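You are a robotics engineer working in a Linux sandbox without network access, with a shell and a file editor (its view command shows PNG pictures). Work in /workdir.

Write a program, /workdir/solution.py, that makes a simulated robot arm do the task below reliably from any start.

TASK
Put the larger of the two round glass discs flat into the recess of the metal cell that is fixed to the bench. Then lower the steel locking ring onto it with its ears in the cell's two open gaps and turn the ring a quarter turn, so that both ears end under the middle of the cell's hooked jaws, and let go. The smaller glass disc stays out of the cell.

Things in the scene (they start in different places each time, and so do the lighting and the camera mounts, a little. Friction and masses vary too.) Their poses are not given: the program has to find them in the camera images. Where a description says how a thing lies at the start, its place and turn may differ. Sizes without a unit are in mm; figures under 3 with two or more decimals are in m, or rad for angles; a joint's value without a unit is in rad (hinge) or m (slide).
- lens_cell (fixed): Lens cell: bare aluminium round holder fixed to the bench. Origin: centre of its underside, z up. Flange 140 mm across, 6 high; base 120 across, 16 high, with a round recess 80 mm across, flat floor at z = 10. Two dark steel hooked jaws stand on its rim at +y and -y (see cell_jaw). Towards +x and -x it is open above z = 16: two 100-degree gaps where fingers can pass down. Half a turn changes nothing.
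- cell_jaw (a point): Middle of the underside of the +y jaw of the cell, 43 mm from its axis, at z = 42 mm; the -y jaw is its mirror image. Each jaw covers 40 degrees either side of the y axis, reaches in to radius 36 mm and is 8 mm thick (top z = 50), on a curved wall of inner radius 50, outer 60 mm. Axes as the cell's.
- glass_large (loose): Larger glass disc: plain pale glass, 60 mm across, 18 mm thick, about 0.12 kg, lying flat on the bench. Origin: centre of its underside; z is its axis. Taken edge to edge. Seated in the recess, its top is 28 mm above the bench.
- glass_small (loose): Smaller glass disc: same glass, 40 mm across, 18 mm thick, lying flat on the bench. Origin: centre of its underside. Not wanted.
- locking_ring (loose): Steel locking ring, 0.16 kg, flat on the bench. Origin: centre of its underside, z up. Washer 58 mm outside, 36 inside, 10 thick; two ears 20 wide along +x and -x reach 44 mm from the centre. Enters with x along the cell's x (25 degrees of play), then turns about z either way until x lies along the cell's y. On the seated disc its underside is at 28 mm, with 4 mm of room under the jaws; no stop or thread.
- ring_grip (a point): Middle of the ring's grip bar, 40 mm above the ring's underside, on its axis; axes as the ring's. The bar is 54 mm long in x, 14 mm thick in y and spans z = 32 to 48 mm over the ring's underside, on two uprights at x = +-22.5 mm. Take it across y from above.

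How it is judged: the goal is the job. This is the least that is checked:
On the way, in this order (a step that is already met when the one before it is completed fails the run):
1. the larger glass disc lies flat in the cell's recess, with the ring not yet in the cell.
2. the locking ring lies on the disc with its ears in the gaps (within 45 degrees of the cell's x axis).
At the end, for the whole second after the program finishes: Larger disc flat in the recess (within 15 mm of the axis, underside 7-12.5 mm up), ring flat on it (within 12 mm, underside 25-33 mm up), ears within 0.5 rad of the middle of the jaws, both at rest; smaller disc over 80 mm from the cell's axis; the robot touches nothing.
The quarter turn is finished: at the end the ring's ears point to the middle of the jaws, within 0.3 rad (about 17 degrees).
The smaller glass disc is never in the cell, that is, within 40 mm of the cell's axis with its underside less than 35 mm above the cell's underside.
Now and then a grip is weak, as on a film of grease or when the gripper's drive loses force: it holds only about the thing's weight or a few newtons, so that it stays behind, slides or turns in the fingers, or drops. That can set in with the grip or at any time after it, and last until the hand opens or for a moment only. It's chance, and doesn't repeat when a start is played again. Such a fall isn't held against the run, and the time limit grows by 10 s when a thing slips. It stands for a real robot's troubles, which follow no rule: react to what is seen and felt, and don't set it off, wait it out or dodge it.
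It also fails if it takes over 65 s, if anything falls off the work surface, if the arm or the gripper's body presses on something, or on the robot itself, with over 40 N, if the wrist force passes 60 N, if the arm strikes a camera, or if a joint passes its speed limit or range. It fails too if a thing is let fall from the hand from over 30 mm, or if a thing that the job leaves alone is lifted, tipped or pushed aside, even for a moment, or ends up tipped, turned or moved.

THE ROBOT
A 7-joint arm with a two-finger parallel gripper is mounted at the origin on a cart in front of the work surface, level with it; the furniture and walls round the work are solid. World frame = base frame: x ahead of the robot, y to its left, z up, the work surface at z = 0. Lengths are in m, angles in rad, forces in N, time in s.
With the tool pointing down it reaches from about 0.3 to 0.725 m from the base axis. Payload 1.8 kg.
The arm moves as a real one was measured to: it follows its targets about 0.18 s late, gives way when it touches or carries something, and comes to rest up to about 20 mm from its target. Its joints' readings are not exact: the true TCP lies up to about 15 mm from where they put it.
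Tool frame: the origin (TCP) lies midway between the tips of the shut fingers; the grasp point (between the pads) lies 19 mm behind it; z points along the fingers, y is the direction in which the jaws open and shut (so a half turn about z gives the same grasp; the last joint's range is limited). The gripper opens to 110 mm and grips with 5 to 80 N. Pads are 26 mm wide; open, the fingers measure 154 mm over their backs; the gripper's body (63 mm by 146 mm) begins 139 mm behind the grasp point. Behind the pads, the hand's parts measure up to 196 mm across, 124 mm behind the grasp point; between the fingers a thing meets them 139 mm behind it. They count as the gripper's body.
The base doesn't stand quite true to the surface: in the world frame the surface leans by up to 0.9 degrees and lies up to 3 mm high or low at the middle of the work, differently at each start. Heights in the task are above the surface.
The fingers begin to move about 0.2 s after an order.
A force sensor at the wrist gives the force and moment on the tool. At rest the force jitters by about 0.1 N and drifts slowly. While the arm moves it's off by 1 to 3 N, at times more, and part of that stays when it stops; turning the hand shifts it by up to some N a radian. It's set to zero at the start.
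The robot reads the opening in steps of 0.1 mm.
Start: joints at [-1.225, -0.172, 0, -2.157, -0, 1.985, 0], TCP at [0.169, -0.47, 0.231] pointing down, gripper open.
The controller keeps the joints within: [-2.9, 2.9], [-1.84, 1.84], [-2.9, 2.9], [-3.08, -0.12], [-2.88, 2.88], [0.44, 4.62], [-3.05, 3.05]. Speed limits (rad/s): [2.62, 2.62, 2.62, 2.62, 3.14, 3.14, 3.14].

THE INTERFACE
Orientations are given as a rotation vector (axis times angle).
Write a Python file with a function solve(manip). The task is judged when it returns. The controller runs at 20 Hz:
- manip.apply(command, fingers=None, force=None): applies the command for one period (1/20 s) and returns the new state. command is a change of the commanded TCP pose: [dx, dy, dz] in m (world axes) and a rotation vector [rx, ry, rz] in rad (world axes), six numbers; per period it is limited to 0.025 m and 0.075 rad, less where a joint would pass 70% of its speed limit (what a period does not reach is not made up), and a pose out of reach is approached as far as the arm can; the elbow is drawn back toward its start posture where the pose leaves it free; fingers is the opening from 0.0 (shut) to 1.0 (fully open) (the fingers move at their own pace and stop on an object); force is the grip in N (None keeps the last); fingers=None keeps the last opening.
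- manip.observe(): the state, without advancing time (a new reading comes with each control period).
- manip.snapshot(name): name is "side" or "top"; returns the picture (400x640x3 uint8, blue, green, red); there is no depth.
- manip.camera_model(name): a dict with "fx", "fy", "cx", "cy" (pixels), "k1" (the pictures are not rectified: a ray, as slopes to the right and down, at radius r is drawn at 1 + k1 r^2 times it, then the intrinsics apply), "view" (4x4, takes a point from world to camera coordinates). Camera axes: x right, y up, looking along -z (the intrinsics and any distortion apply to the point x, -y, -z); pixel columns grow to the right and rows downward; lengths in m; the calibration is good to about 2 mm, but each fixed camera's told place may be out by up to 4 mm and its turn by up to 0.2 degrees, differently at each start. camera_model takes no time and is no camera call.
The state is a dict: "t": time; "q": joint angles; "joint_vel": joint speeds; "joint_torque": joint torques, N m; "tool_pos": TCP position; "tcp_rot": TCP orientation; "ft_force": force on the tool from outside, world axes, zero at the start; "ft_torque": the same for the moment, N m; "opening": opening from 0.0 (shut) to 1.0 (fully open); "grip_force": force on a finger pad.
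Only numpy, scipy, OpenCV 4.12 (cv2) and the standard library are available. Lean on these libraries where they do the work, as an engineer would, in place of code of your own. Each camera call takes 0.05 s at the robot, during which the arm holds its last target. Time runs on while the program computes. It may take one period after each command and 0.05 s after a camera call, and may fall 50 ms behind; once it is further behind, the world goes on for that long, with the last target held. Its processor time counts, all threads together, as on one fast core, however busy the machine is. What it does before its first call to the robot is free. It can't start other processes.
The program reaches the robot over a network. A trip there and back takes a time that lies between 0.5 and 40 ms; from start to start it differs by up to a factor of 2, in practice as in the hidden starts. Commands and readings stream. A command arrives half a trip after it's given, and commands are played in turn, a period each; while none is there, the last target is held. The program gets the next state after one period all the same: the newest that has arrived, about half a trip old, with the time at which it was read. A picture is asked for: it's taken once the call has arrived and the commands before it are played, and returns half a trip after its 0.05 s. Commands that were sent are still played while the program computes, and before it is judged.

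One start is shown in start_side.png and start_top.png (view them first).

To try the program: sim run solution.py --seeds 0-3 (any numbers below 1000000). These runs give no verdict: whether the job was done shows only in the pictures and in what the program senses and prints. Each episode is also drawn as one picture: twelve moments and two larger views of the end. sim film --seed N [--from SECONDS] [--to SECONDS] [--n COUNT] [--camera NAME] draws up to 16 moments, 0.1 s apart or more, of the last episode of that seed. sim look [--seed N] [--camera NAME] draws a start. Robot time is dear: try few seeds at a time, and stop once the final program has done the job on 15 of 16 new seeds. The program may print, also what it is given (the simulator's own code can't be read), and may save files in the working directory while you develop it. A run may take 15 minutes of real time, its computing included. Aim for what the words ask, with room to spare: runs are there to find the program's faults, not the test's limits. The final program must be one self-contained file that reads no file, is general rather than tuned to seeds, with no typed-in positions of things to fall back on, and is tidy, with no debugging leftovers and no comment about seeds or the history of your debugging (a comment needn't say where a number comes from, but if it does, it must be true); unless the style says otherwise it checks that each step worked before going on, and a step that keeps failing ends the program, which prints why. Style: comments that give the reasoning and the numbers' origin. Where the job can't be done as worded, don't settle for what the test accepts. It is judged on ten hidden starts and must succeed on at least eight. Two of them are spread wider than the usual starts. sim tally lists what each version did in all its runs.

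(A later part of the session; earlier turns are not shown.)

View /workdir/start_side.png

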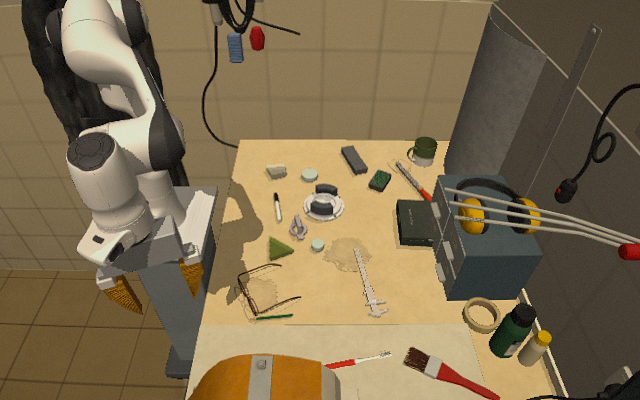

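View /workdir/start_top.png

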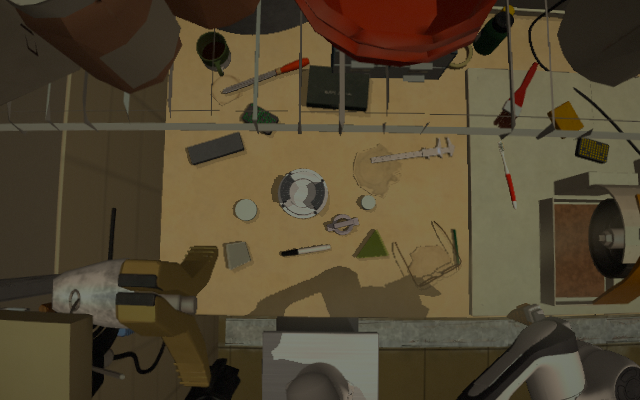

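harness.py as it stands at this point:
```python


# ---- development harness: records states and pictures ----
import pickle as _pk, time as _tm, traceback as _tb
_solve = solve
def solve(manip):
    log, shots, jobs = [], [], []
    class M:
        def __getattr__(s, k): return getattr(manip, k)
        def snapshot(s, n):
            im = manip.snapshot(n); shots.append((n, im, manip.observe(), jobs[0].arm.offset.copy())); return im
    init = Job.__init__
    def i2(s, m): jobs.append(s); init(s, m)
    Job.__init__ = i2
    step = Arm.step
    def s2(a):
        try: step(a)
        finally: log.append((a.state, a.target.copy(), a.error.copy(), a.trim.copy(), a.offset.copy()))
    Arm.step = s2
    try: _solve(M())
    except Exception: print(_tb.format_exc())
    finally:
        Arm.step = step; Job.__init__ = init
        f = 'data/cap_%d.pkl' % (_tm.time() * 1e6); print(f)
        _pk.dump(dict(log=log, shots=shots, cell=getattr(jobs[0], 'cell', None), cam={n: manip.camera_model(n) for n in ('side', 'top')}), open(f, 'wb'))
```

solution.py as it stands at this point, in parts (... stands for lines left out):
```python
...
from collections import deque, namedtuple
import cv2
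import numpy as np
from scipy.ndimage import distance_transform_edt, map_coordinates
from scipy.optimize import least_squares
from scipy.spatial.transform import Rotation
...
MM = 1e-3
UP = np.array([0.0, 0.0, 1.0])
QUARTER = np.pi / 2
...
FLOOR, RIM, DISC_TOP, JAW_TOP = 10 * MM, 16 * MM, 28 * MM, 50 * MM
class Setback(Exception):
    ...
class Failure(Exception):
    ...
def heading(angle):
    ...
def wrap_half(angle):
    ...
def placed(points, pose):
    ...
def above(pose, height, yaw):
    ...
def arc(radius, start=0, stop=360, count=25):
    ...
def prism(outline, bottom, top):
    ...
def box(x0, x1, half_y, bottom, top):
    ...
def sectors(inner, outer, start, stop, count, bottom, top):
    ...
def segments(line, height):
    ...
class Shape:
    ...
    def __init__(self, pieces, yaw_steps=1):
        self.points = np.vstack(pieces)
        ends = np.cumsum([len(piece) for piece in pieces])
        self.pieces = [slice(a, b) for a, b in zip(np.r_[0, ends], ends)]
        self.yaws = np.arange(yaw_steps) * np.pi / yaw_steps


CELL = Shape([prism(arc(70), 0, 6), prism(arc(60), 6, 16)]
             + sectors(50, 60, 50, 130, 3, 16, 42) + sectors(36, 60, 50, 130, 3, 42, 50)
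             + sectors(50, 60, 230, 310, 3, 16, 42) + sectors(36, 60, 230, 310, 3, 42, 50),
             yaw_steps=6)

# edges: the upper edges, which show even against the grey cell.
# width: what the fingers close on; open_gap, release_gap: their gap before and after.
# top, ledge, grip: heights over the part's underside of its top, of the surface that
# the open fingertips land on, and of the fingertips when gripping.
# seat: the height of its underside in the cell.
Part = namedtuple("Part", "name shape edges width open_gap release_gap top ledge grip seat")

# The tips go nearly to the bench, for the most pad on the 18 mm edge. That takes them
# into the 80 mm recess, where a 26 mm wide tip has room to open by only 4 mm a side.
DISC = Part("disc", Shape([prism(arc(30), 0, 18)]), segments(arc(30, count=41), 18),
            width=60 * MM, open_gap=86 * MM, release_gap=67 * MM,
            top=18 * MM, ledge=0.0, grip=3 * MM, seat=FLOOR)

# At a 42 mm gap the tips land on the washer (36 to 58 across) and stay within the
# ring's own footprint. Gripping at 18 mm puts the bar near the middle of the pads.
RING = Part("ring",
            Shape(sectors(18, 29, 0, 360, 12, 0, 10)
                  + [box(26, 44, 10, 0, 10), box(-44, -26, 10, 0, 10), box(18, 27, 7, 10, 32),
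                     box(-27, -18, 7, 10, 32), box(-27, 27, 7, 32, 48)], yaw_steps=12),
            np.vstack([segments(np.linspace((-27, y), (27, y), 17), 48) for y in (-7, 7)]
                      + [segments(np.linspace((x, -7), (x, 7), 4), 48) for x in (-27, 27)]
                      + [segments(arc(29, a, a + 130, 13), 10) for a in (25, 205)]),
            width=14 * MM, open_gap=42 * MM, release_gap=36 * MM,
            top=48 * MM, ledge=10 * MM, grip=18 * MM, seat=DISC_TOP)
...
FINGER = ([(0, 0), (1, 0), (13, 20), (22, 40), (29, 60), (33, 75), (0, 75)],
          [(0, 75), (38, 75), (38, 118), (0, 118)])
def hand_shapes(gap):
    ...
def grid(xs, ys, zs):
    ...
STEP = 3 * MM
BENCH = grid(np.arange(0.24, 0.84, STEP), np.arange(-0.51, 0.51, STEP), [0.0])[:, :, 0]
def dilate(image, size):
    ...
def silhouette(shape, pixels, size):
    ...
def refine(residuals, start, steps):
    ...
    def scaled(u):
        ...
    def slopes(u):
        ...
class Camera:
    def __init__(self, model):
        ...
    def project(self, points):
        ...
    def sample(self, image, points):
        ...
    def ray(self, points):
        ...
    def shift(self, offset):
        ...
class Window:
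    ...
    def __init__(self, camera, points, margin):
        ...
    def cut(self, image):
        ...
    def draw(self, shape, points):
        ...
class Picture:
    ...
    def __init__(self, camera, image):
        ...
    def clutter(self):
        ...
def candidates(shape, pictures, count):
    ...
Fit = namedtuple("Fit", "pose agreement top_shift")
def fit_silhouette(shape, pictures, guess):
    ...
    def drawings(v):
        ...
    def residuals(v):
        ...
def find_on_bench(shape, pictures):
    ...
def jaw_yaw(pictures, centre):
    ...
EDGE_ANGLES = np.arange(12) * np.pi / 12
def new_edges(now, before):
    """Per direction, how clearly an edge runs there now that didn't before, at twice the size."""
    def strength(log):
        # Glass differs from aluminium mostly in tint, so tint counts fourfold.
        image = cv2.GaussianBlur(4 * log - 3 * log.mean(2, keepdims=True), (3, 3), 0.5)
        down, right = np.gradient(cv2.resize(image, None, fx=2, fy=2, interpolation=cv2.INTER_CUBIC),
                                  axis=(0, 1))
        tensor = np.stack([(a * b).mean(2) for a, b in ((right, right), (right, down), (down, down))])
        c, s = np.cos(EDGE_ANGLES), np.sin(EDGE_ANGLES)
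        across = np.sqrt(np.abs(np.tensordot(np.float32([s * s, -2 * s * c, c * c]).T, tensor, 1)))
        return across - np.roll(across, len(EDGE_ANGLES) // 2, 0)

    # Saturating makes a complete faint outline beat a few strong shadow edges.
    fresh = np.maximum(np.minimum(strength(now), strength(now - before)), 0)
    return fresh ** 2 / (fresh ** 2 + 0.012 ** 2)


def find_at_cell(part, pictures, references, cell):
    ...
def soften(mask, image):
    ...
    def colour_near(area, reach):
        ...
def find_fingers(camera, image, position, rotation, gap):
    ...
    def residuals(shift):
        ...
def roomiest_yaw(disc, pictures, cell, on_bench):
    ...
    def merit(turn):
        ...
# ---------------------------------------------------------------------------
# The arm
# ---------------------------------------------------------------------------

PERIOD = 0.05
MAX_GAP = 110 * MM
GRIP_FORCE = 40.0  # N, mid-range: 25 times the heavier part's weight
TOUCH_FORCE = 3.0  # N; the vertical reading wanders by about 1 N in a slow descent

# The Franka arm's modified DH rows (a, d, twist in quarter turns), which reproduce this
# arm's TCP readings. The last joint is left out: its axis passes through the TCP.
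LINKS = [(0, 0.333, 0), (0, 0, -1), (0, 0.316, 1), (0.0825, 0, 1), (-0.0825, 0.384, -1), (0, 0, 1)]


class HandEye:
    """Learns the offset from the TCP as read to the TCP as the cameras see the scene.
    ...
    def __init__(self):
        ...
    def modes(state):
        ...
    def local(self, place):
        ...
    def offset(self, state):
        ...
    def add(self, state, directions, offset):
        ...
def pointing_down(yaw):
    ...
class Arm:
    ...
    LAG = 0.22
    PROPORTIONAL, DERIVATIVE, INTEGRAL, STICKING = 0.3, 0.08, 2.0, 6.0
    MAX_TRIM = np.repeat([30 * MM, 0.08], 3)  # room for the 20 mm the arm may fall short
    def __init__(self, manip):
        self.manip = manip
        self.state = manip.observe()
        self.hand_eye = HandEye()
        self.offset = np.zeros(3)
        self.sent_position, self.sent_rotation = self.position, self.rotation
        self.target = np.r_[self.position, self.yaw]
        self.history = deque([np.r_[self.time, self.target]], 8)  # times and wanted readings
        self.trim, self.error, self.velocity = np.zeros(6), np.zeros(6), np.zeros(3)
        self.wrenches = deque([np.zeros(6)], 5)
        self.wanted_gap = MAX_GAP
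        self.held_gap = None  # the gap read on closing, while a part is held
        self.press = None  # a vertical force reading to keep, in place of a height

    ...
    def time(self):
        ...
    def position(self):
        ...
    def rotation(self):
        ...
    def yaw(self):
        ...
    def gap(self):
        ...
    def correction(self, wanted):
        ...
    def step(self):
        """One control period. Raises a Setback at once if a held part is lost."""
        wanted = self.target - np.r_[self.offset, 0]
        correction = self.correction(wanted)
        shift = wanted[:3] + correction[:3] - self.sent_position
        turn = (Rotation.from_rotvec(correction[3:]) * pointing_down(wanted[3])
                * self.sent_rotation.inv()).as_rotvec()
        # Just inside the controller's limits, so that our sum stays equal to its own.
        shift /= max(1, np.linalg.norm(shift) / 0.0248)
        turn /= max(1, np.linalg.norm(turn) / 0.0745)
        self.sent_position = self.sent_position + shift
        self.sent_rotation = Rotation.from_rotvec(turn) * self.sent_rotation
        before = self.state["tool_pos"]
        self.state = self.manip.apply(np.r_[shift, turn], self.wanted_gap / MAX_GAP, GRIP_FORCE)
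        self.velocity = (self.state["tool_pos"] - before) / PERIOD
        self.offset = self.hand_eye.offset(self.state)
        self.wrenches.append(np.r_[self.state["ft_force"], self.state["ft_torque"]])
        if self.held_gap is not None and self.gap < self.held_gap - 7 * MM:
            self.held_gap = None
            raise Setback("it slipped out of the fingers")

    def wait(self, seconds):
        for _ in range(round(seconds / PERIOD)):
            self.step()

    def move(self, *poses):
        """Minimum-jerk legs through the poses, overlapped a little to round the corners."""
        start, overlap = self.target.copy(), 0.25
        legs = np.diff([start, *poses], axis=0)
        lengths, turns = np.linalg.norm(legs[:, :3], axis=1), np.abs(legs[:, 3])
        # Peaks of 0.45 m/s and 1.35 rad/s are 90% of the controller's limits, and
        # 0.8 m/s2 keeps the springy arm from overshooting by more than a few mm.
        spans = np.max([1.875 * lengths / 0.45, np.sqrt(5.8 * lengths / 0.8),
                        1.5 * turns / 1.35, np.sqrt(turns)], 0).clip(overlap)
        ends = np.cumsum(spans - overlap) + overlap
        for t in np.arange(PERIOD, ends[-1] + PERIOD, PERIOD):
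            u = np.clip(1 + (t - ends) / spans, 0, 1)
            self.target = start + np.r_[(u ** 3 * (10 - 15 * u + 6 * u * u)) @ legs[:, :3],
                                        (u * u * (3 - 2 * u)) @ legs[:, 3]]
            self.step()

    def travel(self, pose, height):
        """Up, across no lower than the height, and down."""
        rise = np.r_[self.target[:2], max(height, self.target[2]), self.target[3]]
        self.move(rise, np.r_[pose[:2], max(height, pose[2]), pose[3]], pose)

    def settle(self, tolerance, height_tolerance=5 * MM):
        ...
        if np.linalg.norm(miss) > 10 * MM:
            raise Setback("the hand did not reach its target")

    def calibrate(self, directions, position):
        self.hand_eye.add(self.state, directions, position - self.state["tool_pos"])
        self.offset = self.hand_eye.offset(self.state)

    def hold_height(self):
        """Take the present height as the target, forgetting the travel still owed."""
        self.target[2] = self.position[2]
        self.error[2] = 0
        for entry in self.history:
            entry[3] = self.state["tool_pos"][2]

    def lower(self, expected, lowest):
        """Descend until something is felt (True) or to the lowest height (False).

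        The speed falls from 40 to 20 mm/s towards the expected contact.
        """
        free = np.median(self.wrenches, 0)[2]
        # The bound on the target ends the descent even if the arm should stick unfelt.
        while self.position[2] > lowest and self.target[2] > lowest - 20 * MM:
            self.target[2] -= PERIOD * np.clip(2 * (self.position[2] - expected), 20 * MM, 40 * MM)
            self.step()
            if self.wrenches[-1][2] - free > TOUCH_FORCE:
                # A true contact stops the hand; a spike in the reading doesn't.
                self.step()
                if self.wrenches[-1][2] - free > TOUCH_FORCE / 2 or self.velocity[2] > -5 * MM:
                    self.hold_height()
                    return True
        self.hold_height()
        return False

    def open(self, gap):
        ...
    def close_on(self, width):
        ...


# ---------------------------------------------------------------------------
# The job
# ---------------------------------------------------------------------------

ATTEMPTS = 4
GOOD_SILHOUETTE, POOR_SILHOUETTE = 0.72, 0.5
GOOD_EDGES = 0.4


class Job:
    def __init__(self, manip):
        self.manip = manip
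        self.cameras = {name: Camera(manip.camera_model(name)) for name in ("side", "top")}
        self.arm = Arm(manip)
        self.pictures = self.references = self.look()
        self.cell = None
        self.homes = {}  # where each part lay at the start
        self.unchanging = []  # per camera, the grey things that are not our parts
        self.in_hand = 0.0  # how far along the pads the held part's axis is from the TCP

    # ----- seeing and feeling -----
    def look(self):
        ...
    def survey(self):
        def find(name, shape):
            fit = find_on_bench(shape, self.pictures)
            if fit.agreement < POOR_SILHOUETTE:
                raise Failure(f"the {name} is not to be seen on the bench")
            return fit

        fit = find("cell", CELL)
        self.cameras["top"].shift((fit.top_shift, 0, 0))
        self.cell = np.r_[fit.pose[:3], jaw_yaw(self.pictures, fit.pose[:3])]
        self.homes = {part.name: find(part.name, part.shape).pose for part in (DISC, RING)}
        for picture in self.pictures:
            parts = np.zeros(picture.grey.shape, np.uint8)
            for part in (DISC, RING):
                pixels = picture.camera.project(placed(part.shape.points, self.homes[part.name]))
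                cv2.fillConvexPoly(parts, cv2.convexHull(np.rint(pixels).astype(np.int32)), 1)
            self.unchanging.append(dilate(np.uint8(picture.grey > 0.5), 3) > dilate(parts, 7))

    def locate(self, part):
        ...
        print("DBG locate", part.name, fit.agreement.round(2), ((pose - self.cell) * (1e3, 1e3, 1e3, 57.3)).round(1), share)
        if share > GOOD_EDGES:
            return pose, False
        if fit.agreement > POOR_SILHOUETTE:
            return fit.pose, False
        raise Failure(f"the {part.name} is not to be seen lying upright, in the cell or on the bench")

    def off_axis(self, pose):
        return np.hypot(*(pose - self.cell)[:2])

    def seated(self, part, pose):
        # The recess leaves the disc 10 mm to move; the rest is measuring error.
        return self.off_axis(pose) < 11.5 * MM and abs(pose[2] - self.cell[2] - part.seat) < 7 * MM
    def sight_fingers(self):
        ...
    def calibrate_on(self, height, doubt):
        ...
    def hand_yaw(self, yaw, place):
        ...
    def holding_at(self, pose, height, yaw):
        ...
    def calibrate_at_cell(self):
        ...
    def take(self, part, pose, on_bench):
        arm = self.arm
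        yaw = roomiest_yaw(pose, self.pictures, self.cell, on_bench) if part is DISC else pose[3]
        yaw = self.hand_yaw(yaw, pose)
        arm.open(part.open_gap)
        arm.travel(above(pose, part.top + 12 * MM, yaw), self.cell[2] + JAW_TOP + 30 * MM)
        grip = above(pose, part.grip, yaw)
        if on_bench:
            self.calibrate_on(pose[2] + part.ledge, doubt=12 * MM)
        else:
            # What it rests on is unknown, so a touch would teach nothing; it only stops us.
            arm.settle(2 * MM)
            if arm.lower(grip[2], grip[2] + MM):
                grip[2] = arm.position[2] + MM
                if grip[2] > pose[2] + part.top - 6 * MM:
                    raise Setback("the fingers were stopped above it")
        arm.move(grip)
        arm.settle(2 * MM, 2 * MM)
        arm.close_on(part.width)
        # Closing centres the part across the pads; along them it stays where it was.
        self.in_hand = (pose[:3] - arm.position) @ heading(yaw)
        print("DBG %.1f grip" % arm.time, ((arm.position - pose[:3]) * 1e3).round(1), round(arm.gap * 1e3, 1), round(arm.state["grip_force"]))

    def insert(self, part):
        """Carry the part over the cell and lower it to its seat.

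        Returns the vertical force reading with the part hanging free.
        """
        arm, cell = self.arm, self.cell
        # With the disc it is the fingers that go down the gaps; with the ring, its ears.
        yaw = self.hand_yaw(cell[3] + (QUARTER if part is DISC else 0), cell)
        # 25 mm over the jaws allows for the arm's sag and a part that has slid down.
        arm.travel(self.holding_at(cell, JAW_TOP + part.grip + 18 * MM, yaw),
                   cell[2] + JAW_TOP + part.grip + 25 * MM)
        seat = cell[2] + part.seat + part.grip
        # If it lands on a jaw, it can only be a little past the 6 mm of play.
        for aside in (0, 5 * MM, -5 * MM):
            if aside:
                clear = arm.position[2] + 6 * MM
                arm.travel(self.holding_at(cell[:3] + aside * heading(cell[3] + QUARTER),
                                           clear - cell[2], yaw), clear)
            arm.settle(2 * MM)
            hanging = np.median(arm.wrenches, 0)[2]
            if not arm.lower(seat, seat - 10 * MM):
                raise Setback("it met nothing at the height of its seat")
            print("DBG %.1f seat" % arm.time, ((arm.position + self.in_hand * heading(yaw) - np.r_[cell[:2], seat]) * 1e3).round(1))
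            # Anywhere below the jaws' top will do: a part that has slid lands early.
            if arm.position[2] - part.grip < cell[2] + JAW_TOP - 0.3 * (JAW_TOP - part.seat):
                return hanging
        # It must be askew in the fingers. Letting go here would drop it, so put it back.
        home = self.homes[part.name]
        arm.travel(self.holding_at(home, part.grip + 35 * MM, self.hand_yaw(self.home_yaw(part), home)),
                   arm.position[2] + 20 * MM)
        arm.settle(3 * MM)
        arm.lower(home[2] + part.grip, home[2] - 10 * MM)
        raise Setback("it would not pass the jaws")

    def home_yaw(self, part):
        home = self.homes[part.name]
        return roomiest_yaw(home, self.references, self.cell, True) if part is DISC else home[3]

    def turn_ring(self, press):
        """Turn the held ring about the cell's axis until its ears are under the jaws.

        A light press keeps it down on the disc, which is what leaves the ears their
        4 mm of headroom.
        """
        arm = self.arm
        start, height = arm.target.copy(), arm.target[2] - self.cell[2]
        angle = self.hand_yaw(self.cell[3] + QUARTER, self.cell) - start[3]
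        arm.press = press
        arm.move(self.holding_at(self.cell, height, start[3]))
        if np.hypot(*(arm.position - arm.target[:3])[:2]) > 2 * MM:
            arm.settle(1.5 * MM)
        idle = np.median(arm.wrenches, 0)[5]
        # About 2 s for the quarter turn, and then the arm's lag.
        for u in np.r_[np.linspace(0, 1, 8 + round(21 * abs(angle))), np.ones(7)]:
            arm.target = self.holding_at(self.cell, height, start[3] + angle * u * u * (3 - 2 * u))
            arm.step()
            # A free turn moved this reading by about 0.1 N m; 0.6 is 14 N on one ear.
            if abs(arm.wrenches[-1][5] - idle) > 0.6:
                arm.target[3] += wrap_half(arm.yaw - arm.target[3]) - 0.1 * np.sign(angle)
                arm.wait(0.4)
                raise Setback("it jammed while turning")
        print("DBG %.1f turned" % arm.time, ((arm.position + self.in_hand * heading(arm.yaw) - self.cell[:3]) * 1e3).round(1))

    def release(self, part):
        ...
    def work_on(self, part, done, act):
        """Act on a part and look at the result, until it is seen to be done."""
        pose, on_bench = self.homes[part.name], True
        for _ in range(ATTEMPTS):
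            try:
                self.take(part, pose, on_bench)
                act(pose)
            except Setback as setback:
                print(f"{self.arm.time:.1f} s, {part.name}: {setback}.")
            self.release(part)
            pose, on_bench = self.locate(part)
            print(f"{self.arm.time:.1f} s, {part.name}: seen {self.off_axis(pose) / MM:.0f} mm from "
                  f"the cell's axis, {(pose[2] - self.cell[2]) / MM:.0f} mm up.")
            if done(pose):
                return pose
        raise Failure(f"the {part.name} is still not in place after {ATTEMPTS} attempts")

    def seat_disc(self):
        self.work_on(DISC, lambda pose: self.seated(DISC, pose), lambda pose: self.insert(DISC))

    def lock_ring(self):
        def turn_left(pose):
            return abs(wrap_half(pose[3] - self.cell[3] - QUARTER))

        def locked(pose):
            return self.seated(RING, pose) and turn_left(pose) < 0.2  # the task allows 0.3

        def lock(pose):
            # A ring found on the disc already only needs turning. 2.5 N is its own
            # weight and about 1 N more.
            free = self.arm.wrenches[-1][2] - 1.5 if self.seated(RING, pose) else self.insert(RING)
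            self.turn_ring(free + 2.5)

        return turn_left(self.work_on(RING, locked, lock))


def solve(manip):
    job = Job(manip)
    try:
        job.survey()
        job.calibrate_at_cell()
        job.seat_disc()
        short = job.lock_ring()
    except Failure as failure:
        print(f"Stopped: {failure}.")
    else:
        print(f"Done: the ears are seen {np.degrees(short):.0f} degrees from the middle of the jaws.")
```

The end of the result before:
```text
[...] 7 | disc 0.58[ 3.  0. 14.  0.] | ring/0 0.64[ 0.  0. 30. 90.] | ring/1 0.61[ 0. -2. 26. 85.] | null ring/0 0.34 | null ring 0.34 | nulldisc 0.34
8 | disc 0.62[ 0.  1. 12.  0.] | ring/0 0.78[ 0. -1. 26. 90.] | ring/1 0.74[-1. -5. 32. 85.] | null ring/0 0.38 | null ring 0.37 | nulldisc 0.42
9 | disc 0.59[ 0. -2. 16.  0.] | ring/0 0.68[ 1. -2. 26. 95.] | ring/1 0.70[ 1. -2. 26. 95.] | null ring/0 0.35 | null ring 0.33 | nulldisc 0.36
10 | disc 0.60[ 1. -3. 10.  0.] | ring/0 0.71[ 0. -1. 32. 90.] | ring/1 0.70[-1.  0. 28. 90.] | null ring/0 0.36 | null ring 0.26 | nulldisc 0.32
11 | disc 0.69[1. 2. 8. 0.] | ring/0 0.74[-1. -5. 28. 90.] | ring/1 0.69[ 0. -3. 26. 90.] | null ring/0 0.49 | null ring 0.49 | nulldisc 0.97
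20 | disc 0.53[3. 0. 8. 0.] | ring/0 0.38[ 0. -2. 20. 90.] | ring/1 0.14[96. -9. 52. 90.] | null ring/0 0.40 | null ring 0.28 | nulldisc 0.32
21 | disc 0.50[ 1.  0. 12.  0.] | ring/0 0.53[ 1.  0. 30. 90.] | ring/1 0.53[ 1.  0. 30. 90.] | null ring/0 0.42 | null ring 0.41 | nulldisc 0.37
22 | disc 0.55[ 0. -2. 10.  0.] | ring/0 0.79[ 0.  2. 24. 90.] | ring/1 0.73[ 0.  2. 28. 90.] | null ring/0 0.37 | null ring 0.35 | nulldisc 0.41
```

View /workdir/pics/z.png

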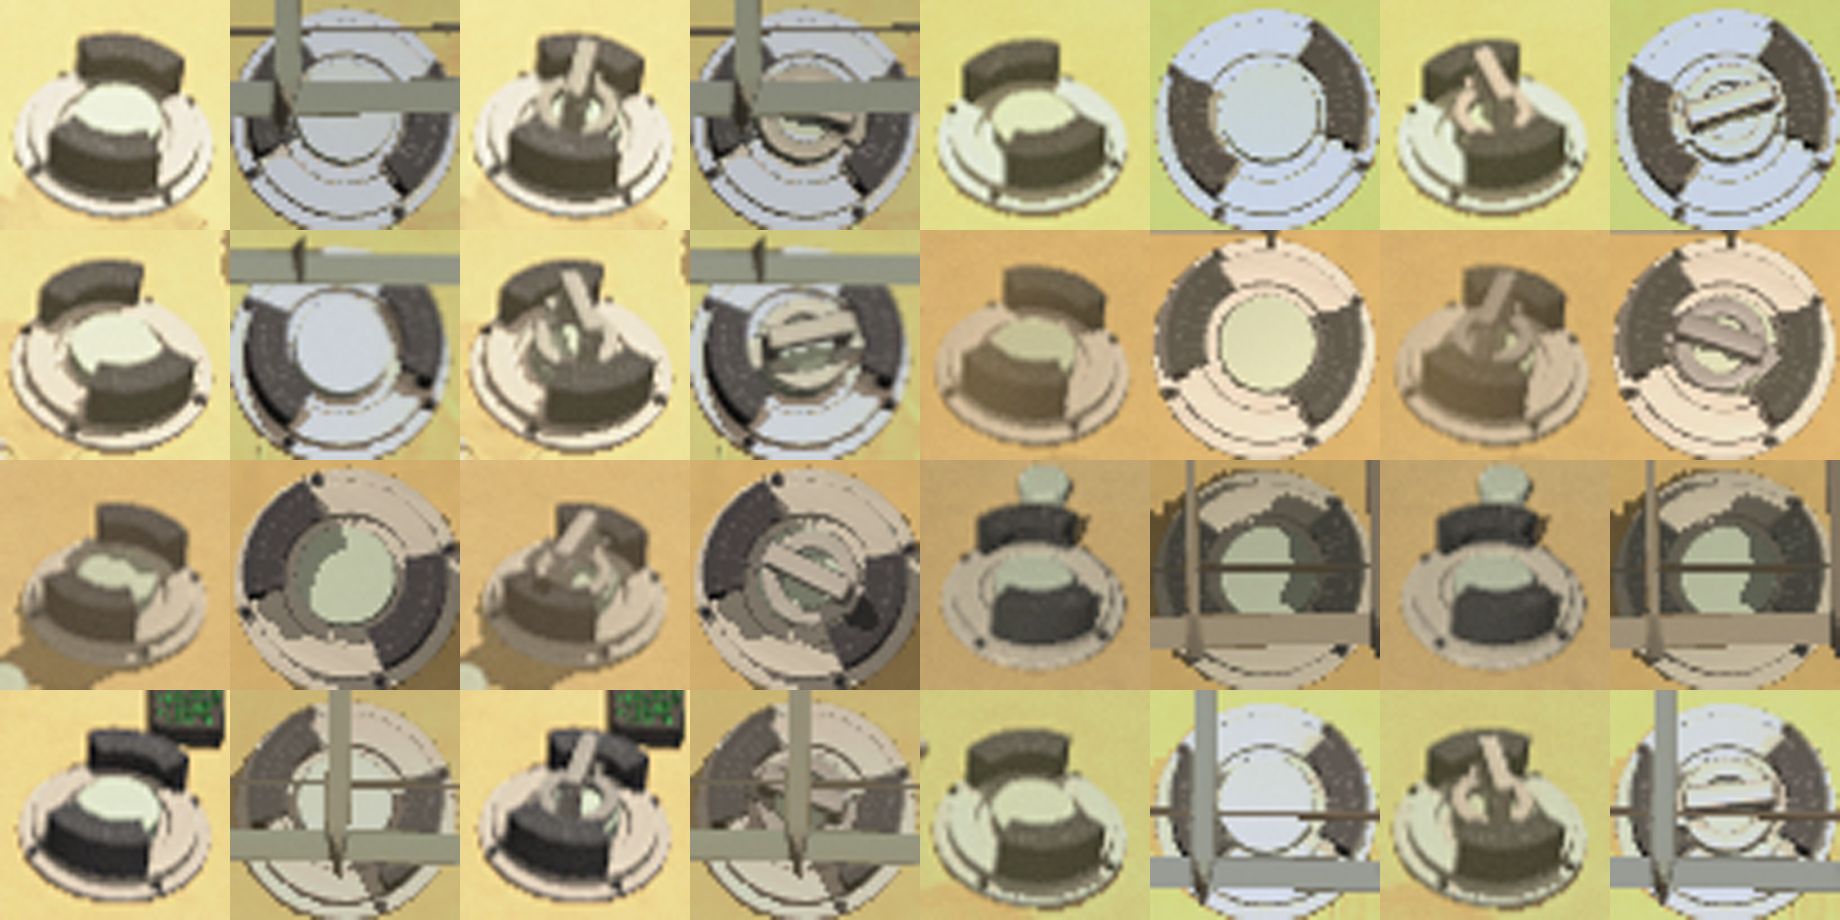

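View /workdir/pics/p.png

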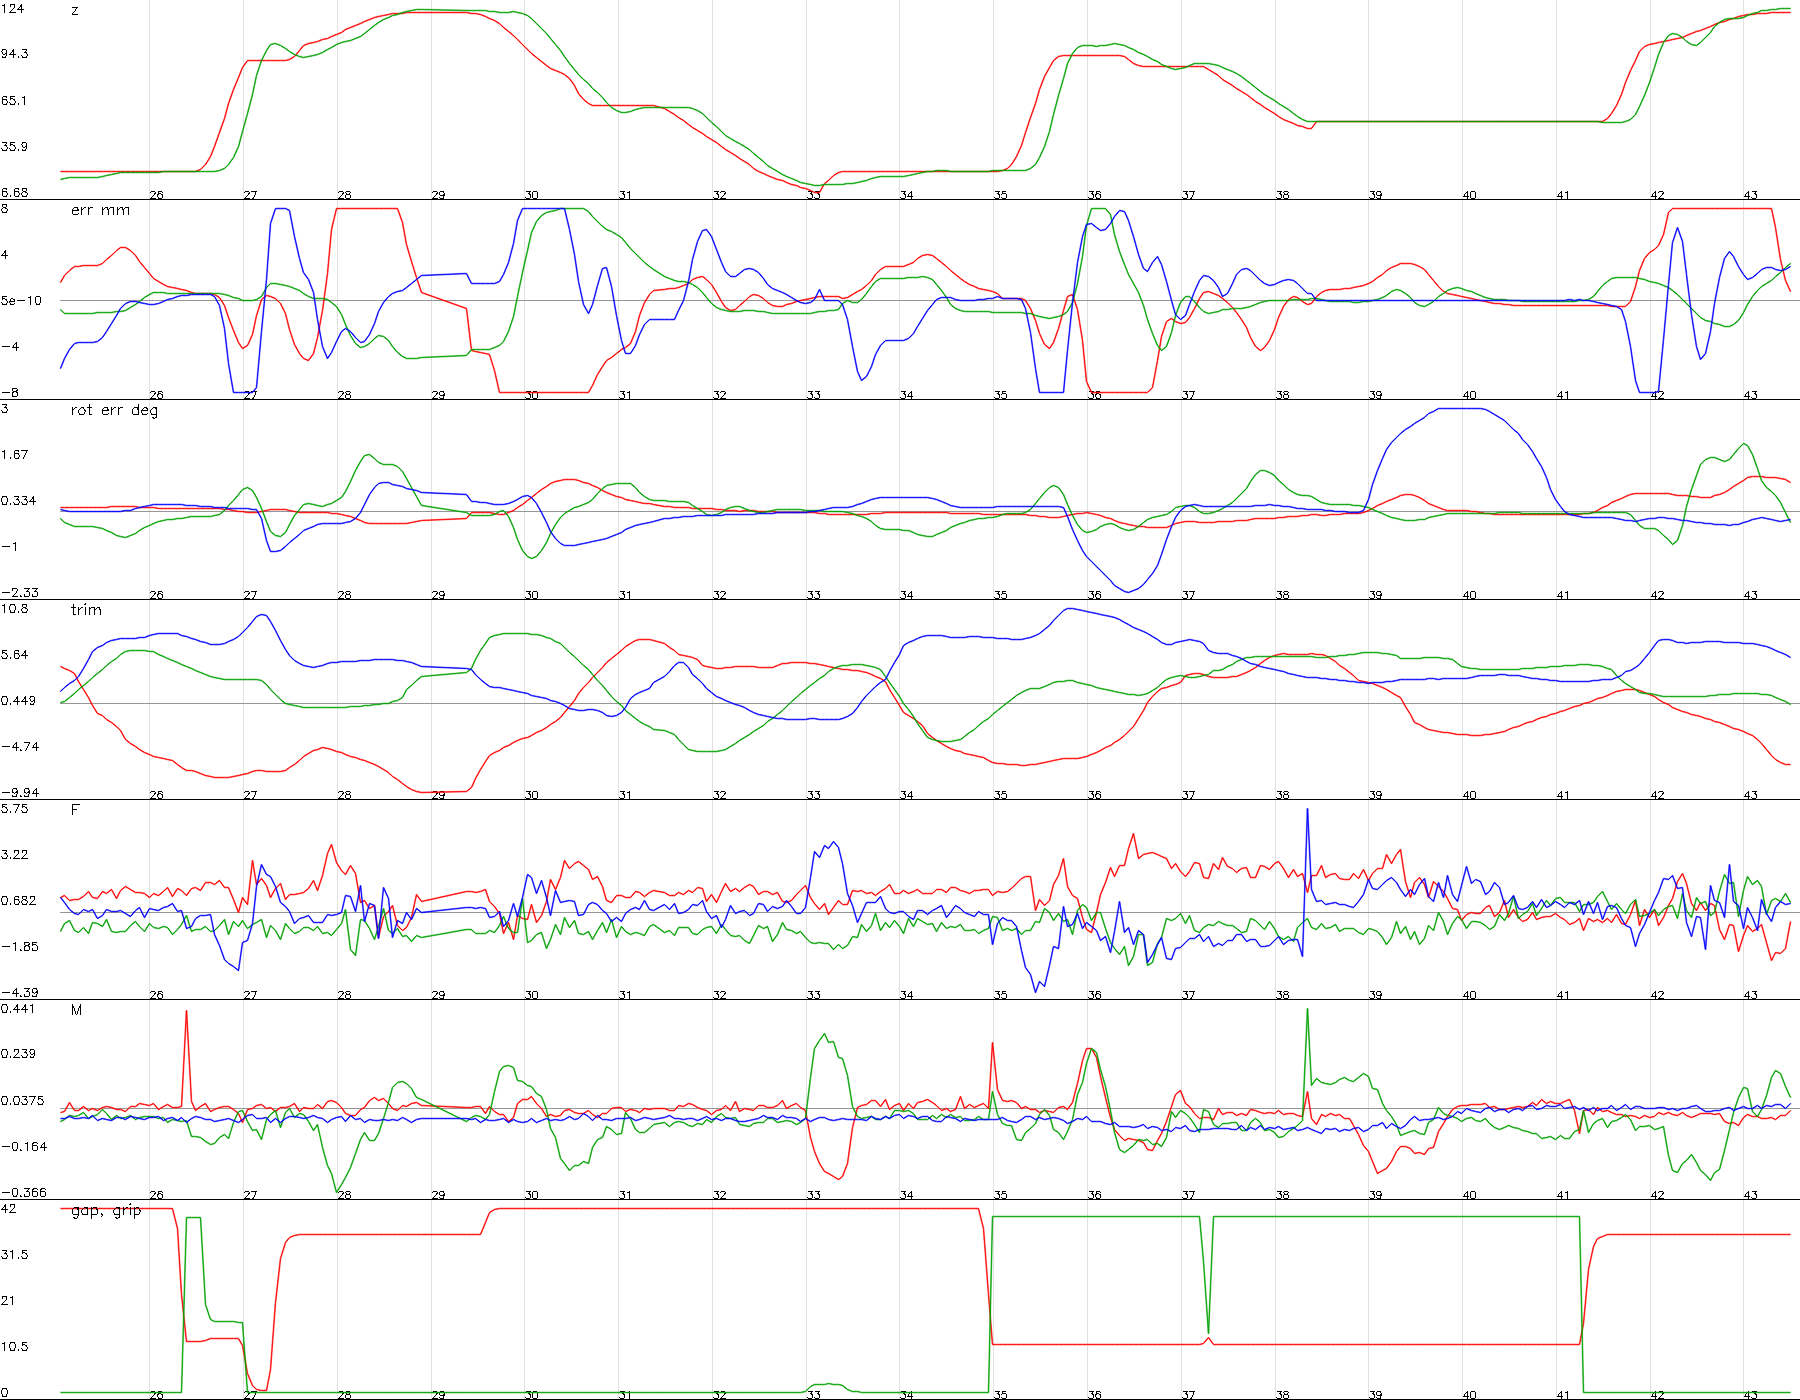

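```bash
cd /workdir; python3 - <<'E'
s=open('solution.py').read()
def rep(a,b):
    global s
    assert s.count(a)==1,a
    s=s.replace(a,b)
def between(a,b,new):
    global s
    i=s.index(a);j=s.index(b,i);s=s[:i]+new+s[j:]
rep('0.012 ** 2','0.03 ** 2')
between('GOOD_SILHOUETTE, POOR','class Job','''# In 30 starts the right thing's silhouette agreed by 0.75 or more, a wrong one's by 0.66
# at most. The lower bar is for when there is nothing else that it could be.
GOOD_SILHOUETTE, POOR_SILHOUETTE = 0.72, 0.45
# A part in the cell showed 0.36 of its edges or more, even half hidden by the rack;
# shadows and chance gave up to 0.27 somewhere in the whole search.
GOOD_EDGES, POOR_EDGES = 0.32, 0.2


''')
rep('''        self.homes = {}  # where each part lay at the start
        self.unchanging = []  # per camera, the grey things that are not our parts
''','''        self.homes = {}  # where each part lies in the reference pictures
''')
between('''        for picture in self.pictures:
            parts =''','    def off_axis','''
    def find_again(self, part):
        """Search the bench, leaving out every other grey thing of the reference pictures."""
        for picture, reference in zip(self.pictures, self.references):
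            pixels = picture.camera.project(placed(part.shape.points, self.homes[part.name]))
            home = np.zeros(picture.grey.shape, np.uint8)
            cv2.fillConvexPoly(home, cv2.convexHull(np.rint(pixels).astype(np.int32)), 1)
            picture.usable = np.float32(dilate(np.uint8(reference.grey > 0.5), 3) <= dilate(home, 7))
        return find_on_bench(part.shape, self.pictures)

    def locate(self, part):
        """Draw the hand back and find the part: its pose, and whether it is flat on the bench."""
        arm = self.arm
        # At x = 0.31 the hand is at the near end of its reach and hides the work from
        # neither camera. The tips clear even a ring that has fallen on the jaws (98 mm).
        height = self.cell[2] + 0.12
        arm.travel(np.r_[0.31, arm.target[1], height, arm.target[3]], height)
        arm.wait(0.1)
        self.pictures = self.look()
        fit = self.find_again(part)
        # The bench's lean accounts for up to 8 mm between two places half a metre apart.
        # Nearer than 97 mm to the axis, a part would lie on the flange.
        flat = abs(fit.pose[2] - self.cell[2]) < 8 * MM and self.off_axis(fit.pose) > 97 * MM
        if fit.agreement > GOOD_SILHOUETTE and flat:
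            return fit.pose, True
        pose, share = find_at_cell(part, self.pictures, self.references, self.cell)
        print("DBG locate", part.name, fit.agreement.round(2), ((fit.pose - self.cell) * (1e3, 1e3, 1e3, 57.3)).round(1), ((pose - self.cell) * (1e3, 1e3, 1e3, 57.3)).round(1), share)
        # That the best of all poses is the seated one is evidence in itself.
        if share > (POOR_EDGES if self.seated(part, pose) else GOOD_EDGES):
            return pose, False
        if fit.agreement > POOR_SILHOUETTE:
            return fit.pose, False
        raise Failure(f"the {part.name} is not to be seen lying upright, in the cell or on the bench")

''')
between('        # If it lands on a jaw, it can','    def turn_ring','''        # If it lands on a jaw, it can only be a little past the 6 mm of play.
        for aside in (0, 5 * MM, -5 * MM):
            if aside:
                clear = arm.position[2] + 6 * MM
                arm.travel(self.holding_at(cell[:3] + aside * heading(cell[3] + QUARTER),
                                           clear - cell[2], yaw), clear)
            arm.settle(2 * MM)
            if not arm.lower(seat, seat - 7 * MM):
                raise Setback("its seat was not felt, so the grip has given way")
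            print("DBG %.1f seat" % arm.time, ((arm.position + self.in_hand * heading(yaw) - np.r_[cell[:2], seat]) * 1e3).round(1))
            early = arm.position[2] - seat
            # A part that meets a jaw tips in the fingers, so it is felt a few mm late.
            if early < 0.75 * (JAW_TOP - part.seat):
                break
        return early

''')
rep('Returns the vertical force reading with the part hanging free.','Returns how much too high the hand was when the part landed.')
rep('def turn_ring(self, press):','def turn_ring(self):')
rep('arm.press = press\n','arm.press = self.empty_force + 1.0\n')
rep('''        arm.settle(2 * MM, 2 * MM)
''','''        arm.settle(2 * MM, 2 * MM)
        self.empty_force = arm.free_force
''')
rep('''axis is from the TCP
''','''axis is from the TCP
        self.empty_force = 0.0  # the vertical force reading before the part was taken
''')
rep('free = np.median(self.wrenches, 0)[2]','free = self.free_force = np.median(self.wrenches, 0)[2]')
rep('''        self.wanted_gap = MAX_GAP
''','''        self.free_force = 0.0  # the vertical force reading before the last descent
        self.wanted_gap = MAX_GAP
''')
rep('''        pose, on_bench = self.homes[part.name], True
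''','''        pose, on_bench = self.homes[part.name], True
        self.references = self.pictures
''')
between('    def seat_disc','def solve','''    def seat_disc(self):
        def seat(_):
            # A disc that has slid or tipped in the fingers lands early and then lies down
            # by itself. From the jaws it would fall 40 mm, so there it is not let go.
            if self.insert(DISC) > 28 * MM:
                raise Failure("the disc does not pass between the jaws")

        self.work_on(DISC, lambda pose: self.seated(DISC, pose), seat)

    def lock_ring(self):
        """Returns the angle seen between the ears and the middle of the jaws."""
        def turn_left(pose):
            return abs(wrap_half(pose[3] - self.cell[3] - QUARTER))

        def locked(pose):
            return self.seated(RING, pose) and turn_left(pose) < 0.2  # the task allows 0.3

        def lock(pose):
            # A ring found on the disc only needs turning. One that lands early may be
            # tipped by more than the ears' headroom, so it is let go and taken afresh.
            if not self.seated(RING, pose) and self.insert(RING) > 4 * MM:
                raise Setback("it landed early, so it has shifted in the fingers")
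            self.turn_ring()

        # A dropped disc may have knocked the ring since the survey.
        fit = self.find_again(RING)
        moved = fit.pose - self.homes[RING.name]
        if fit.agreement > GOOD_SILHOUETTE and (np.hypot(*moved[:2]) > 3 * MM or abs(wrap_half(moved[3])) > 0.1):
            self.homes[RING.name] = fit.pose
        return turn_left(self.work_on(RING, locked, lock))


''')
open('solution.py','w').write(s)
h=open('harness.py').read()
h=h.replace('''        def snapshot(''','''        def apply(s, c, f=None, force=None):
            j = jobs[0]; a = j.arm
            if INJ and a.held_gap and (a.held_gap > .03) == (INJ[0][0] == 'disc') and not left[0]:
                k = INJ[0][1]
                hit = (a.press is not None and abs(wrap_half(a.yaw - j.cell[3])) > -k) if k < 0 else (j.off_axis(np.r_[a.target]) < k and a.position[2] - j.cell[2] > .05)
                if hit: print('INJECT', INJ.pop(0), round(a.time, 1)); left[:] = [40 if k < 0 else 6, (a.held_gap + (.03 if k < 0 else .007)) / .11]
            if left[0]: left[0] -= 1; f = max(f, left[1])
            return manip.apply(c, f, force)
        def snapshot(''').replace("    class M:","    left = [0, 0]; INJ = list(globals().get('INJECT', []))\n    class M:")
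open('harness.py','w').write(h)
E
cat > inj.sh <<'E'
#!/bin/bash
(cat solution.py harness.py; echo "INJECT=$2") > dev_$1.py; sim run dev_$1.py --seeds $1 > run_$1.log
mv $(grep -o 'data/cap_[0-9]*.pkl' run_$1.log) data/r$1.pkl; grep -v -e data/ -e sight -e touch run_$1.log; rm dev_$1.py
E
chmod +x inj.sh
./inj.sh 20 "[('disc',.11),('ring',.1)]"; ./inj.sh 2 "[('disc',.17),('ring',.01)]"; ./inj.sh 4 "[('disc',.01),('ring',-.3)]"
```

```text
seed 20: stopped at 65.00 s: out of time (65.0 s, 1.33 s of it while the program computed)
  peaks (forces smoothed over 0.04 s; joint_speed as a share of its limit): {'wrist_N': 10.63, 'joint_speed': 0.57}
  printed:
    DBG 12.4 grip [-0.2  0.4  2.9] 56.2 40
    INJECT ('disc', 0.11) 13.7
    14.3 s, disc: it slipped out of the fingers.
    16.7 s, disc: seen 117 mm from the cell's axis, -1 mm up.
    DBG 21.5 grip [2.  0.8 3. ] 56.2 40
    DBG 26.9 seat [0.8 0.4 1. ]
    DBG locate disc 0.26 [-327.7  313.    -0.4   -8.4] [3. 0. 8. 0.] 0.41142476
    29.6 s, disc: seen 3 mm from the cell's axis, 8 mm up.
    DBG 35.8 grip [ 0.2 -0.1 18.5] 11.6 40
    INJECT ('ring', 0.1) 36.9
    37.5 s, ring: it slipped out of the fingers.
    DBG locate ring 0.84 [-86.2  43.4   6.2 162.9] [-87.  45.   0. 165.] 0.5952881
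    39.9 s, ring: seen 98 mm from the cell's axis, 0 mm up.
    DBG 45.5 grip [-0.4 -0.6 18.2] 11.7 40
    DBG 49.8 seat [-3.2 -0.1 -3.2]
    52.0 s, ring: it jammed while turning.
    DBG locate ring 0.19 [-358.4   51.5   12.9    6.4] [  3.   3.  24. 140.] 0.44959265
    54.6 s, ring: seen 4 mm from the cell's axis, 24 mm up.
    DBG 60.6 grip [ 1.3  0.2 18.5] 11.6 40
    DBG 63.3 turned [ 0.3 -0.3 42.7]
seed 20 drawn, picture: /workdir/pics/film_43_20.png
1 run
seed 2: ran (55.53 s, 1.38 s of it while the program computed)
  peaks (forces smoothed over 0.04 s; joint_speed as a share of its limit): {'wrist_N': 22.3, 'joint_speed': 0.46}
  printed:
    DBG 12.5 grip [ 1.3 -0.8  2.7] 56.3 40
    INJECT ('disc', 0.17) 13.9
    14.5 s, disc: it slipped out of the fingers.
    16.6 s, disc: seen 102 mm from the cell's axis, 1 mm up.
    DBG 22.4 grip [0.  0.  1.5] 56.2 40
    DBG 26.8 seat [ 0.6  0.  -0.9]
    DBG locate disc 0.3 [-233.3  311.9   -1.9   17.2] [0. 0. 8. 0.] 0.60170424
    29.3 s, disc: seen 0 mm from the cell's axis, 8 mm up.
    DBG 36.6 grip [-0.4  0.1 18. ] 11.6 40
    INJECT ('ring', 0.01) 37.9
    38.6 s, ring: it slipped out of the fingers.
    DBG locate ring 0.22 [-237.1   80.4   -7.1  136.8] [-9.  -7.5 28.   0. ] 0.56394553
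    40.7 s, ring: seen 12 mm from the cell's axis, 28 mm up.
    DBG 46.0 grip [ 0.7  0.5 21.8] 11.6 40
    DBG 48.7 seat [-0.7  0.2  3.9]
    DBG 51.3 turned [ 0.8 -0.5 50.5]
    DBG locate ring 0.09 [-255.4  285.3    9.5  117.4] [ 1.5 -3.  30.  90. ] 0.58602417
    53.6 s, ring: seen 3 mm from the cell's axis, 30 mm up.
    Done: the ears are seen 0 degrees from the middle of the jaws.
seed 2 drawn, picture: /workdir/pics/film_44_2.png
1 run
seed 4: ran (46.29 s, 1.32 s of it while the program computed)
  peaks (forces smoothed over 0.04 s; joint_speed as a share of its limit): {'wrist_N': 6.36, 'joint_speed': 0.62}
  printed:
    DBG 12.5 grip [ 1.2 -0.3  3.1] 56.2 40
    INJECT ('disc', 0.01) 14.2
    14.8 s, disc: it slipped out of the fingers.
    DBG locate disc 0.29 [-309.7  271.8    3.9   15.1] [-1.5  6.  12.   0. ] 0.3983993
    17.1 s, disc: seen 6 mm from the cell's axis, 12 mm up.
    DBG 24.1 grip [ 0.5 -0.2 18. ] 11.6 40
    DBG 28.5 seat [ 1.8 -0.4  0.9]
    INJECT ('ring', -0.3) 30.2
    DBG 31.8 turned [-0.2 -0.2 46.2]
    DBG locate ring 0.02 [-303.1  446.9  -10.9  202.9] [  0.    4.5  26.  130. ] 0.48880512
    34.3 s, ring: seen 4 mm from the cell's axis, 26 mm up.
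    DBG 39.8 grip [ 1.4  0.2 18.8] 11.6 40
    DBG 41.9 turned [-0.1 -0.6 45. ]
    DBG locate ring 0.0 [ 174.4 -270.4    0.7  141.9] [-1.5 -3.  26.  90. ] 0.46243912
    44.4 s, ring: seen 3 mm from the cell's axis, 26 mm up.
    Done: the ears are seen 0 degrees from the middle of the jaws.
seed 4 drawn, picture: /workdir/pics/film_45_4.png
1 run
mv: cannot stat 'data/cap_1799218080469949.pkl': No such file or directory
```

```bash
cd /workdir; python3 - <<'E'
s=open('solution.py').read()
def rep(a,b):
    global s
    assert s.count(a)==1,a
    s=s.replace(a,b)
def between(a,b,new):
    global s
    i=s.index(a);j=s.index(b,i);s=s[:i]+new+s[j:]
rep("Gripping at 18 mm puts the bar near the middle of the pads.","Gripping at 16 mm puts the bar 5 mm behind the grasp point.")
rep("grip=18 * MM","grip=16 * MM")
rep('''in a slow descent
''','''in a slow descent
MAX_FORCE = 32.0  # N; about half the wrist's limit, as turning the hand adds up to 13 N of bias
''')
rep('''        self.press = None  # a vertical''','''        self.overload_time = -np.inf
        self.press = None  # a vertical''')
rep('at once if a held part is lost.','at once on a lost part or a collision.')
rep('''            raise Setback("it slipped out of the fingers")
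''','''            raise Setback("it slipped out of the fingers")
        # After giving way, the force gets a second to die down.
        if np.linalg.norm(self.state["ft_force"]) > MAX_FORCE and self.time > self.overload_time + 1:
            self.overload_time = self.time
            self.trim[:] = 0
            self.stay(0, 1, 2)
            raise Setback("the hand met something hard")
''')
between('        spans = np.max([1.875','    def travel','''        runs = np.maximum(1.875 * lengths / 0.45, np.sqrt(5.8 * lengths / 0.8)).clip(overlap)
        spans = np.max([runs, 1.5 * turns / 1.35, np.sqrt(turns)], 0)
        ends = np.cumsum(spans - overlap) + overlap
        # A long turn starts first and doesn't slow the run, so a part crosses the cell's
        # edge, the worst place to fall, briskly and with its ears nearly lined up.
        for t in np.arange(PERIOD, ends[-1] + PERIOD, PERIOD):
            u, w = np.clip(1 + (t - ends) / [runs, spans], 0, 1)
            self.target = start + np.r_[(u ** 3 * (10 - 15 * u + 6 * u * u)) @ legs[:, :3],
                                        (w * w * (3 - 2 * w)) @ legs[:, 3]]
            self.step()

''')
between('    def hold_height','    def lower','''    def stay(self, *axes):
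        """Along these axes take the present place as the target, with no travel owed."""
        for axis in axes:
            self.target[axis], self.error[axis] = self.position[axis], 0
            for entry in self.history:
                entry[1 + axis] = self.state["tool_pos"][axis]

''')
s=s.replace('hold_height()','stay(2)')
rep('''        self.empty_force = 0.0 ''','''        self.grip_height = 0.0  # of the fingertips over the held part's underside
        self.empty_force = 0.0 ''')
rep("arm.settle(2 * MM, 2 * MM)","arm.settle(3 * MM, part.grip - part.ledge - 0.5 * MM)  # the tips just off the ledge will do")
rep('''arm.position) @ heading(yaw)
''','''arm.position) @ heading(yaw)
        self.grip_height = arm.position[2] - pose[2]
''')
rep('def insert(self, part):','def insert(self, part, pose):')
rep('Carry the part over the cell and lower it to its seat.',"Bring the part from its pose to the cell's axis and lower it to its seat.")
between('        # With the disc it is the fingers','        # If it lands on a jaw','''        seat = cell[2] + part.seat + self.grip_height
        if self.off_axis(pose) < 50 * MM and pose[2] < cell[2] + 38 * MM:
            # It fell in off centre, perhaps under a jaw, so it is brought in low.
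            yaw, height = arm.target[3], max(arm.position[2], seat) + 2 * MM
            arm.travel(self.holding_at(cell, height - cell[2], yaw), height)
        else:
            # With the disc it is the fingers that go down the gaps; with the ring, its ears.
            yaw = self.hand_yaw(cell[3] + (QUARTER if part is DISC else 0), cell)
            # 25 mm over the jaws allows for the arm's sag and a part that has slid down.
            arm.travel(self.holding_at(cell, JAW_TOP + self.grip_height + 18 * MM, yaw),
                       cell[2] + JAW_TOP + self.grip_height + 25 * MM)
''')
rep("self.cell[2] + JAW_TOP + 30 * MM)","self.cell[2] + JAW_TOP + 30 * MM)")
rep("act(pose)\n","act(pose, on_bench)\n")
rep("def seat(_):","def seat(pose, _):")
rep("self.insert(DISC)","self.insert(DISC, pose)")
between('        def lock(pose):','            self.turn_ring()','''        def lock(pose, on_bench):
            # A ring found on the disc only needs turning. One that wasn't taken from the
            # flat, or lands early, may be tipped by more than the ears' headroom, so it
            # is let go and taken afresh.
            if not self.seated(RING, pose):
                early = self.insert(RING, pose)
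                if abs(early) > 4 * MM or not on_bench:
                    raise Setback("it may be askew in the fingers, so it is set down before turning")
''')
between("        # Nearer than 97 mm","        pose, share =",'''        if fit.agreement > GOOD_SILHOUETTE:
            nearest = min(map(self.off_axis, placed(part.shape.points, fit.pose)))
            return fit.pose, abs(fit.pose[2] - self.cell[2]) < 8 * MM and nearest > 69 * MM
''')
rep("        # The bench's lean accounts for up to 8 mm between two places half a metre apart.\n","        # Flat is clear of the flange, and level with the cell but for the bench's lean,\n        # which comes to 8 mm over half a metre.\n")
rep("return np.hypot(*(pose - self.cell)[:2])","return np.hypot(*(pose[:2] - self.cell[:2]))")
open('solution.py','w').write(s)
E
./inj.sh 20 "[('ring',.06)]"; ./inj.sh 1 "[('disc',.08)]"; ./inj.sh 13 "[('disc',.035)]"; ./inj.sh 24 "[('ring',.13)]"
```

```text
seed 20: ran (59.83 s, 1.88 s of it while the program computed)
  peaks (forces smoothed over 0.04 s; joint_speed as a share of its limit): {'wrist_N': 13.18, 'joint_speed': 0.57}
  printed:
    DBG 12.1 grip [0.3 0.4 2.9] 56.2 40
    DBG 16.7 seat [ 0.  -0.1  0.8]
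    DBG locate disc 0.25 [-326.6  312.6    1.2   -9.4] [-1.5 -1.5 10.   0. ] 0.36321384
    19.4 s, disc: seen 2 mm from the cell's axis, 10 mm up.
    DBG 24.6 grip [ 2.2 -0.1 12.2] 11.6 40
    INJECT ('ring', 0.06) 25.8
    26.5 s, ring: it slipped out of the fingers.
    DBG locate ring 0.24 [-359.    65.4    6.3  144.2] [-4.5 12.   2.  15. ] 0.40306383
    28.9 s, ring: seen 13 mm from the cell's axis, 2 mm up.
    32.8 s, ring: the fingers were stopped above it.
    DBG locate ring 0.22 [-382.9  262.2    1.5   76.2] [ 10.5 -34.5  18.    0. ] 0.36603373
    35.4 s, ring: seen 36 mm from the cell's axis, 18 mm up.
    DBG 41.4 grip [ 0.1  2.8 34.1] 15.0 40
    DBG 43.5 seat [-1.8  0.4  0.5]
    43.5 s, ring: it may be askew in the fingers, so it is set down before turning.
    DBG locate ring 0.25 [-361.2   63.2    7.4  147.1] [  1.5   1.5  24.  175. ] 0.50430036
    46.0 s, ring: seen 2 mm from the cell's axis, 24 mm up.
    DBG 51.5 grip [-1.1 -0.3 16.1] 11.6 40
    DBG 55.3 turned [ 1.7 -0.1 39.9]
    DBG locate ring 0.13 [-346.8  278.6   15.2   93.2] [ 0.  -1.5 24.  85. ] 0.48348382
    57.9 s, ring: seen 2 mm from the cell's axis, 24 mm up.
    Done: the ears are seen 5 degrees from the middle of the jaws.
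seed 20 drawn, picture: /workdir/pics/film_46_20.png
1 run
seed 1: ran (38.73 s, 1.01 s of it while the program computed)
  peaks (forces smoothed over 0.04 s; joint_speed as a share of its limit): {'wrist_N': 10.02, 'joint_speed': 0.48}
  printed:
    DBG 10.7 grip [ 2.1 -0.6  2.9] 56.2 40
    11.2 s, disc: it slipped out of the fingers.
    13.5 s, disc: seen 249 mm from the cell's axis, 1 mm up.
    DBG 19.2 grip [2.9 0.2 2.1] 54.4 40
    INJECT ('disc', 0.08) 20.5
    21.1 s, disc: it slipped out of the fingers.
    DBG locate disc 0.29 [-225.    47.8    4.5  -12.5] [-3.  10.5 14.   0. ] 0.5245761
    23.2 s, disc: seen 11 mm from the cell's axis, 14 mm up.
    DBG 28.4 grip [ 1.5  0.3 12. ] 10.8 40
    DBG 31.9 seat [ 0.6 -0.2  3.6]
    DBG 34.5 turned [-0.4  0.2 40.1]
    DBG locate ring 0.12 [-269.9  332.6   12.7  108.8] [ 1.5 -1.5 30.  90. ] 0.5242276
    36.9 s, ring: seen 2 mm from the cell's axis, 30 mm up.
    Done: the ears are seen 0 degrees from the middle of the jaws.
seed 1 drawn, picture: /workdir/pics/film_47_1.png
1 run
seed 13: ran (35.11 s, 1.02 s of it while the program computed)
  peaks (forces smoothed over 0.04 s; joint_speed as a share of its limit): {'wrist_N': 5.63, 'joint_speed': 0.55}
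  printed:
    DBG 12.9 grip [ 2.4 -0.3  3.3] 56.2 40
    INJECT ('disc', 0.035) 14.0
    14.6 s, disc: it slipped out of the fingers.
    DBG locate disc 0.31 [-323.3  337.4   12.3  -24.6] [ 1.5 -6.  14.   0. ] 0.2713129
    17.0 s, disc: seen 6 mm from the cell's axis, 14 mm up.
    DBG 23.1 grip [ 2.6  1.2 14. ] 11.6 40
    DBG 27.1 seat [ 1.   0.4 -0.4]
    DBG 30.6 turned [ 1.2  0.3 41.4]
    DBG locate ring 0.25 [-345.4  327.9   17.1  106. ] [ 0.   1.5 26.  90. ] 0.3759758
    33.2 s, ring: seen 2 mm from the cell's axis, 26 mm up.
    Done: the ears are seen 0 degrees from the middle of the jaws.
seed 13 drawn, picture: /workdir/pics/film_48_13.png
1 run
seed 24: ran (46.04 s, 1.13 s of it while the program computed)
  peaks (forces smoothed over 0.04 s; joint_speed as a share of its limit): {'wrist_N': 9.25, 'joint_speed': 0.56}
  printed:
    DBG 10.8 grip [3.4 0.1 3.6] 56.1 40
    DBG 15.3 seat [ 1.2 -0.   0.5]
    DBG locate disc 0.28 [-322.8  304.8   16.8   -3.4] [-4.5  1.5 10.   0. ] 0.25382507
    18.0 s, disc: seen 5 mm from the cell's axis, 10 mm up.
    DBG 25.1 grip [ 2.2  1.2 12. ] 11.6 40
    INJECT ('ring', 0.13) 26.2
    26.9 s, ring: it slipped out of the fingers.
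    29.3 s, ring: seen 170 mm from the cell's axis, 1 mm up.
    DBG 34.2 grip [ 1.3  1.2 12.3] 11.6 40
    DBG 38.2 seat [ 1.9 -0.4 -0.7]
    DBG 41.5 turned [ 0.4 -0.1 40.1]
    DBG locate ring 0.19 [-351.4  295.6   17.2  108.2] [ 0.  -4.5 30.  95. ] 0.4781592
    44.1 s, ring: seen 4 mm from the cell's axis, 30 mm up.
    Done: the ears are seen 5 degrees from the middle of the jaws.
seed 24 drawn, picture: /workdir/pics/film_49_24.png
1 run
```

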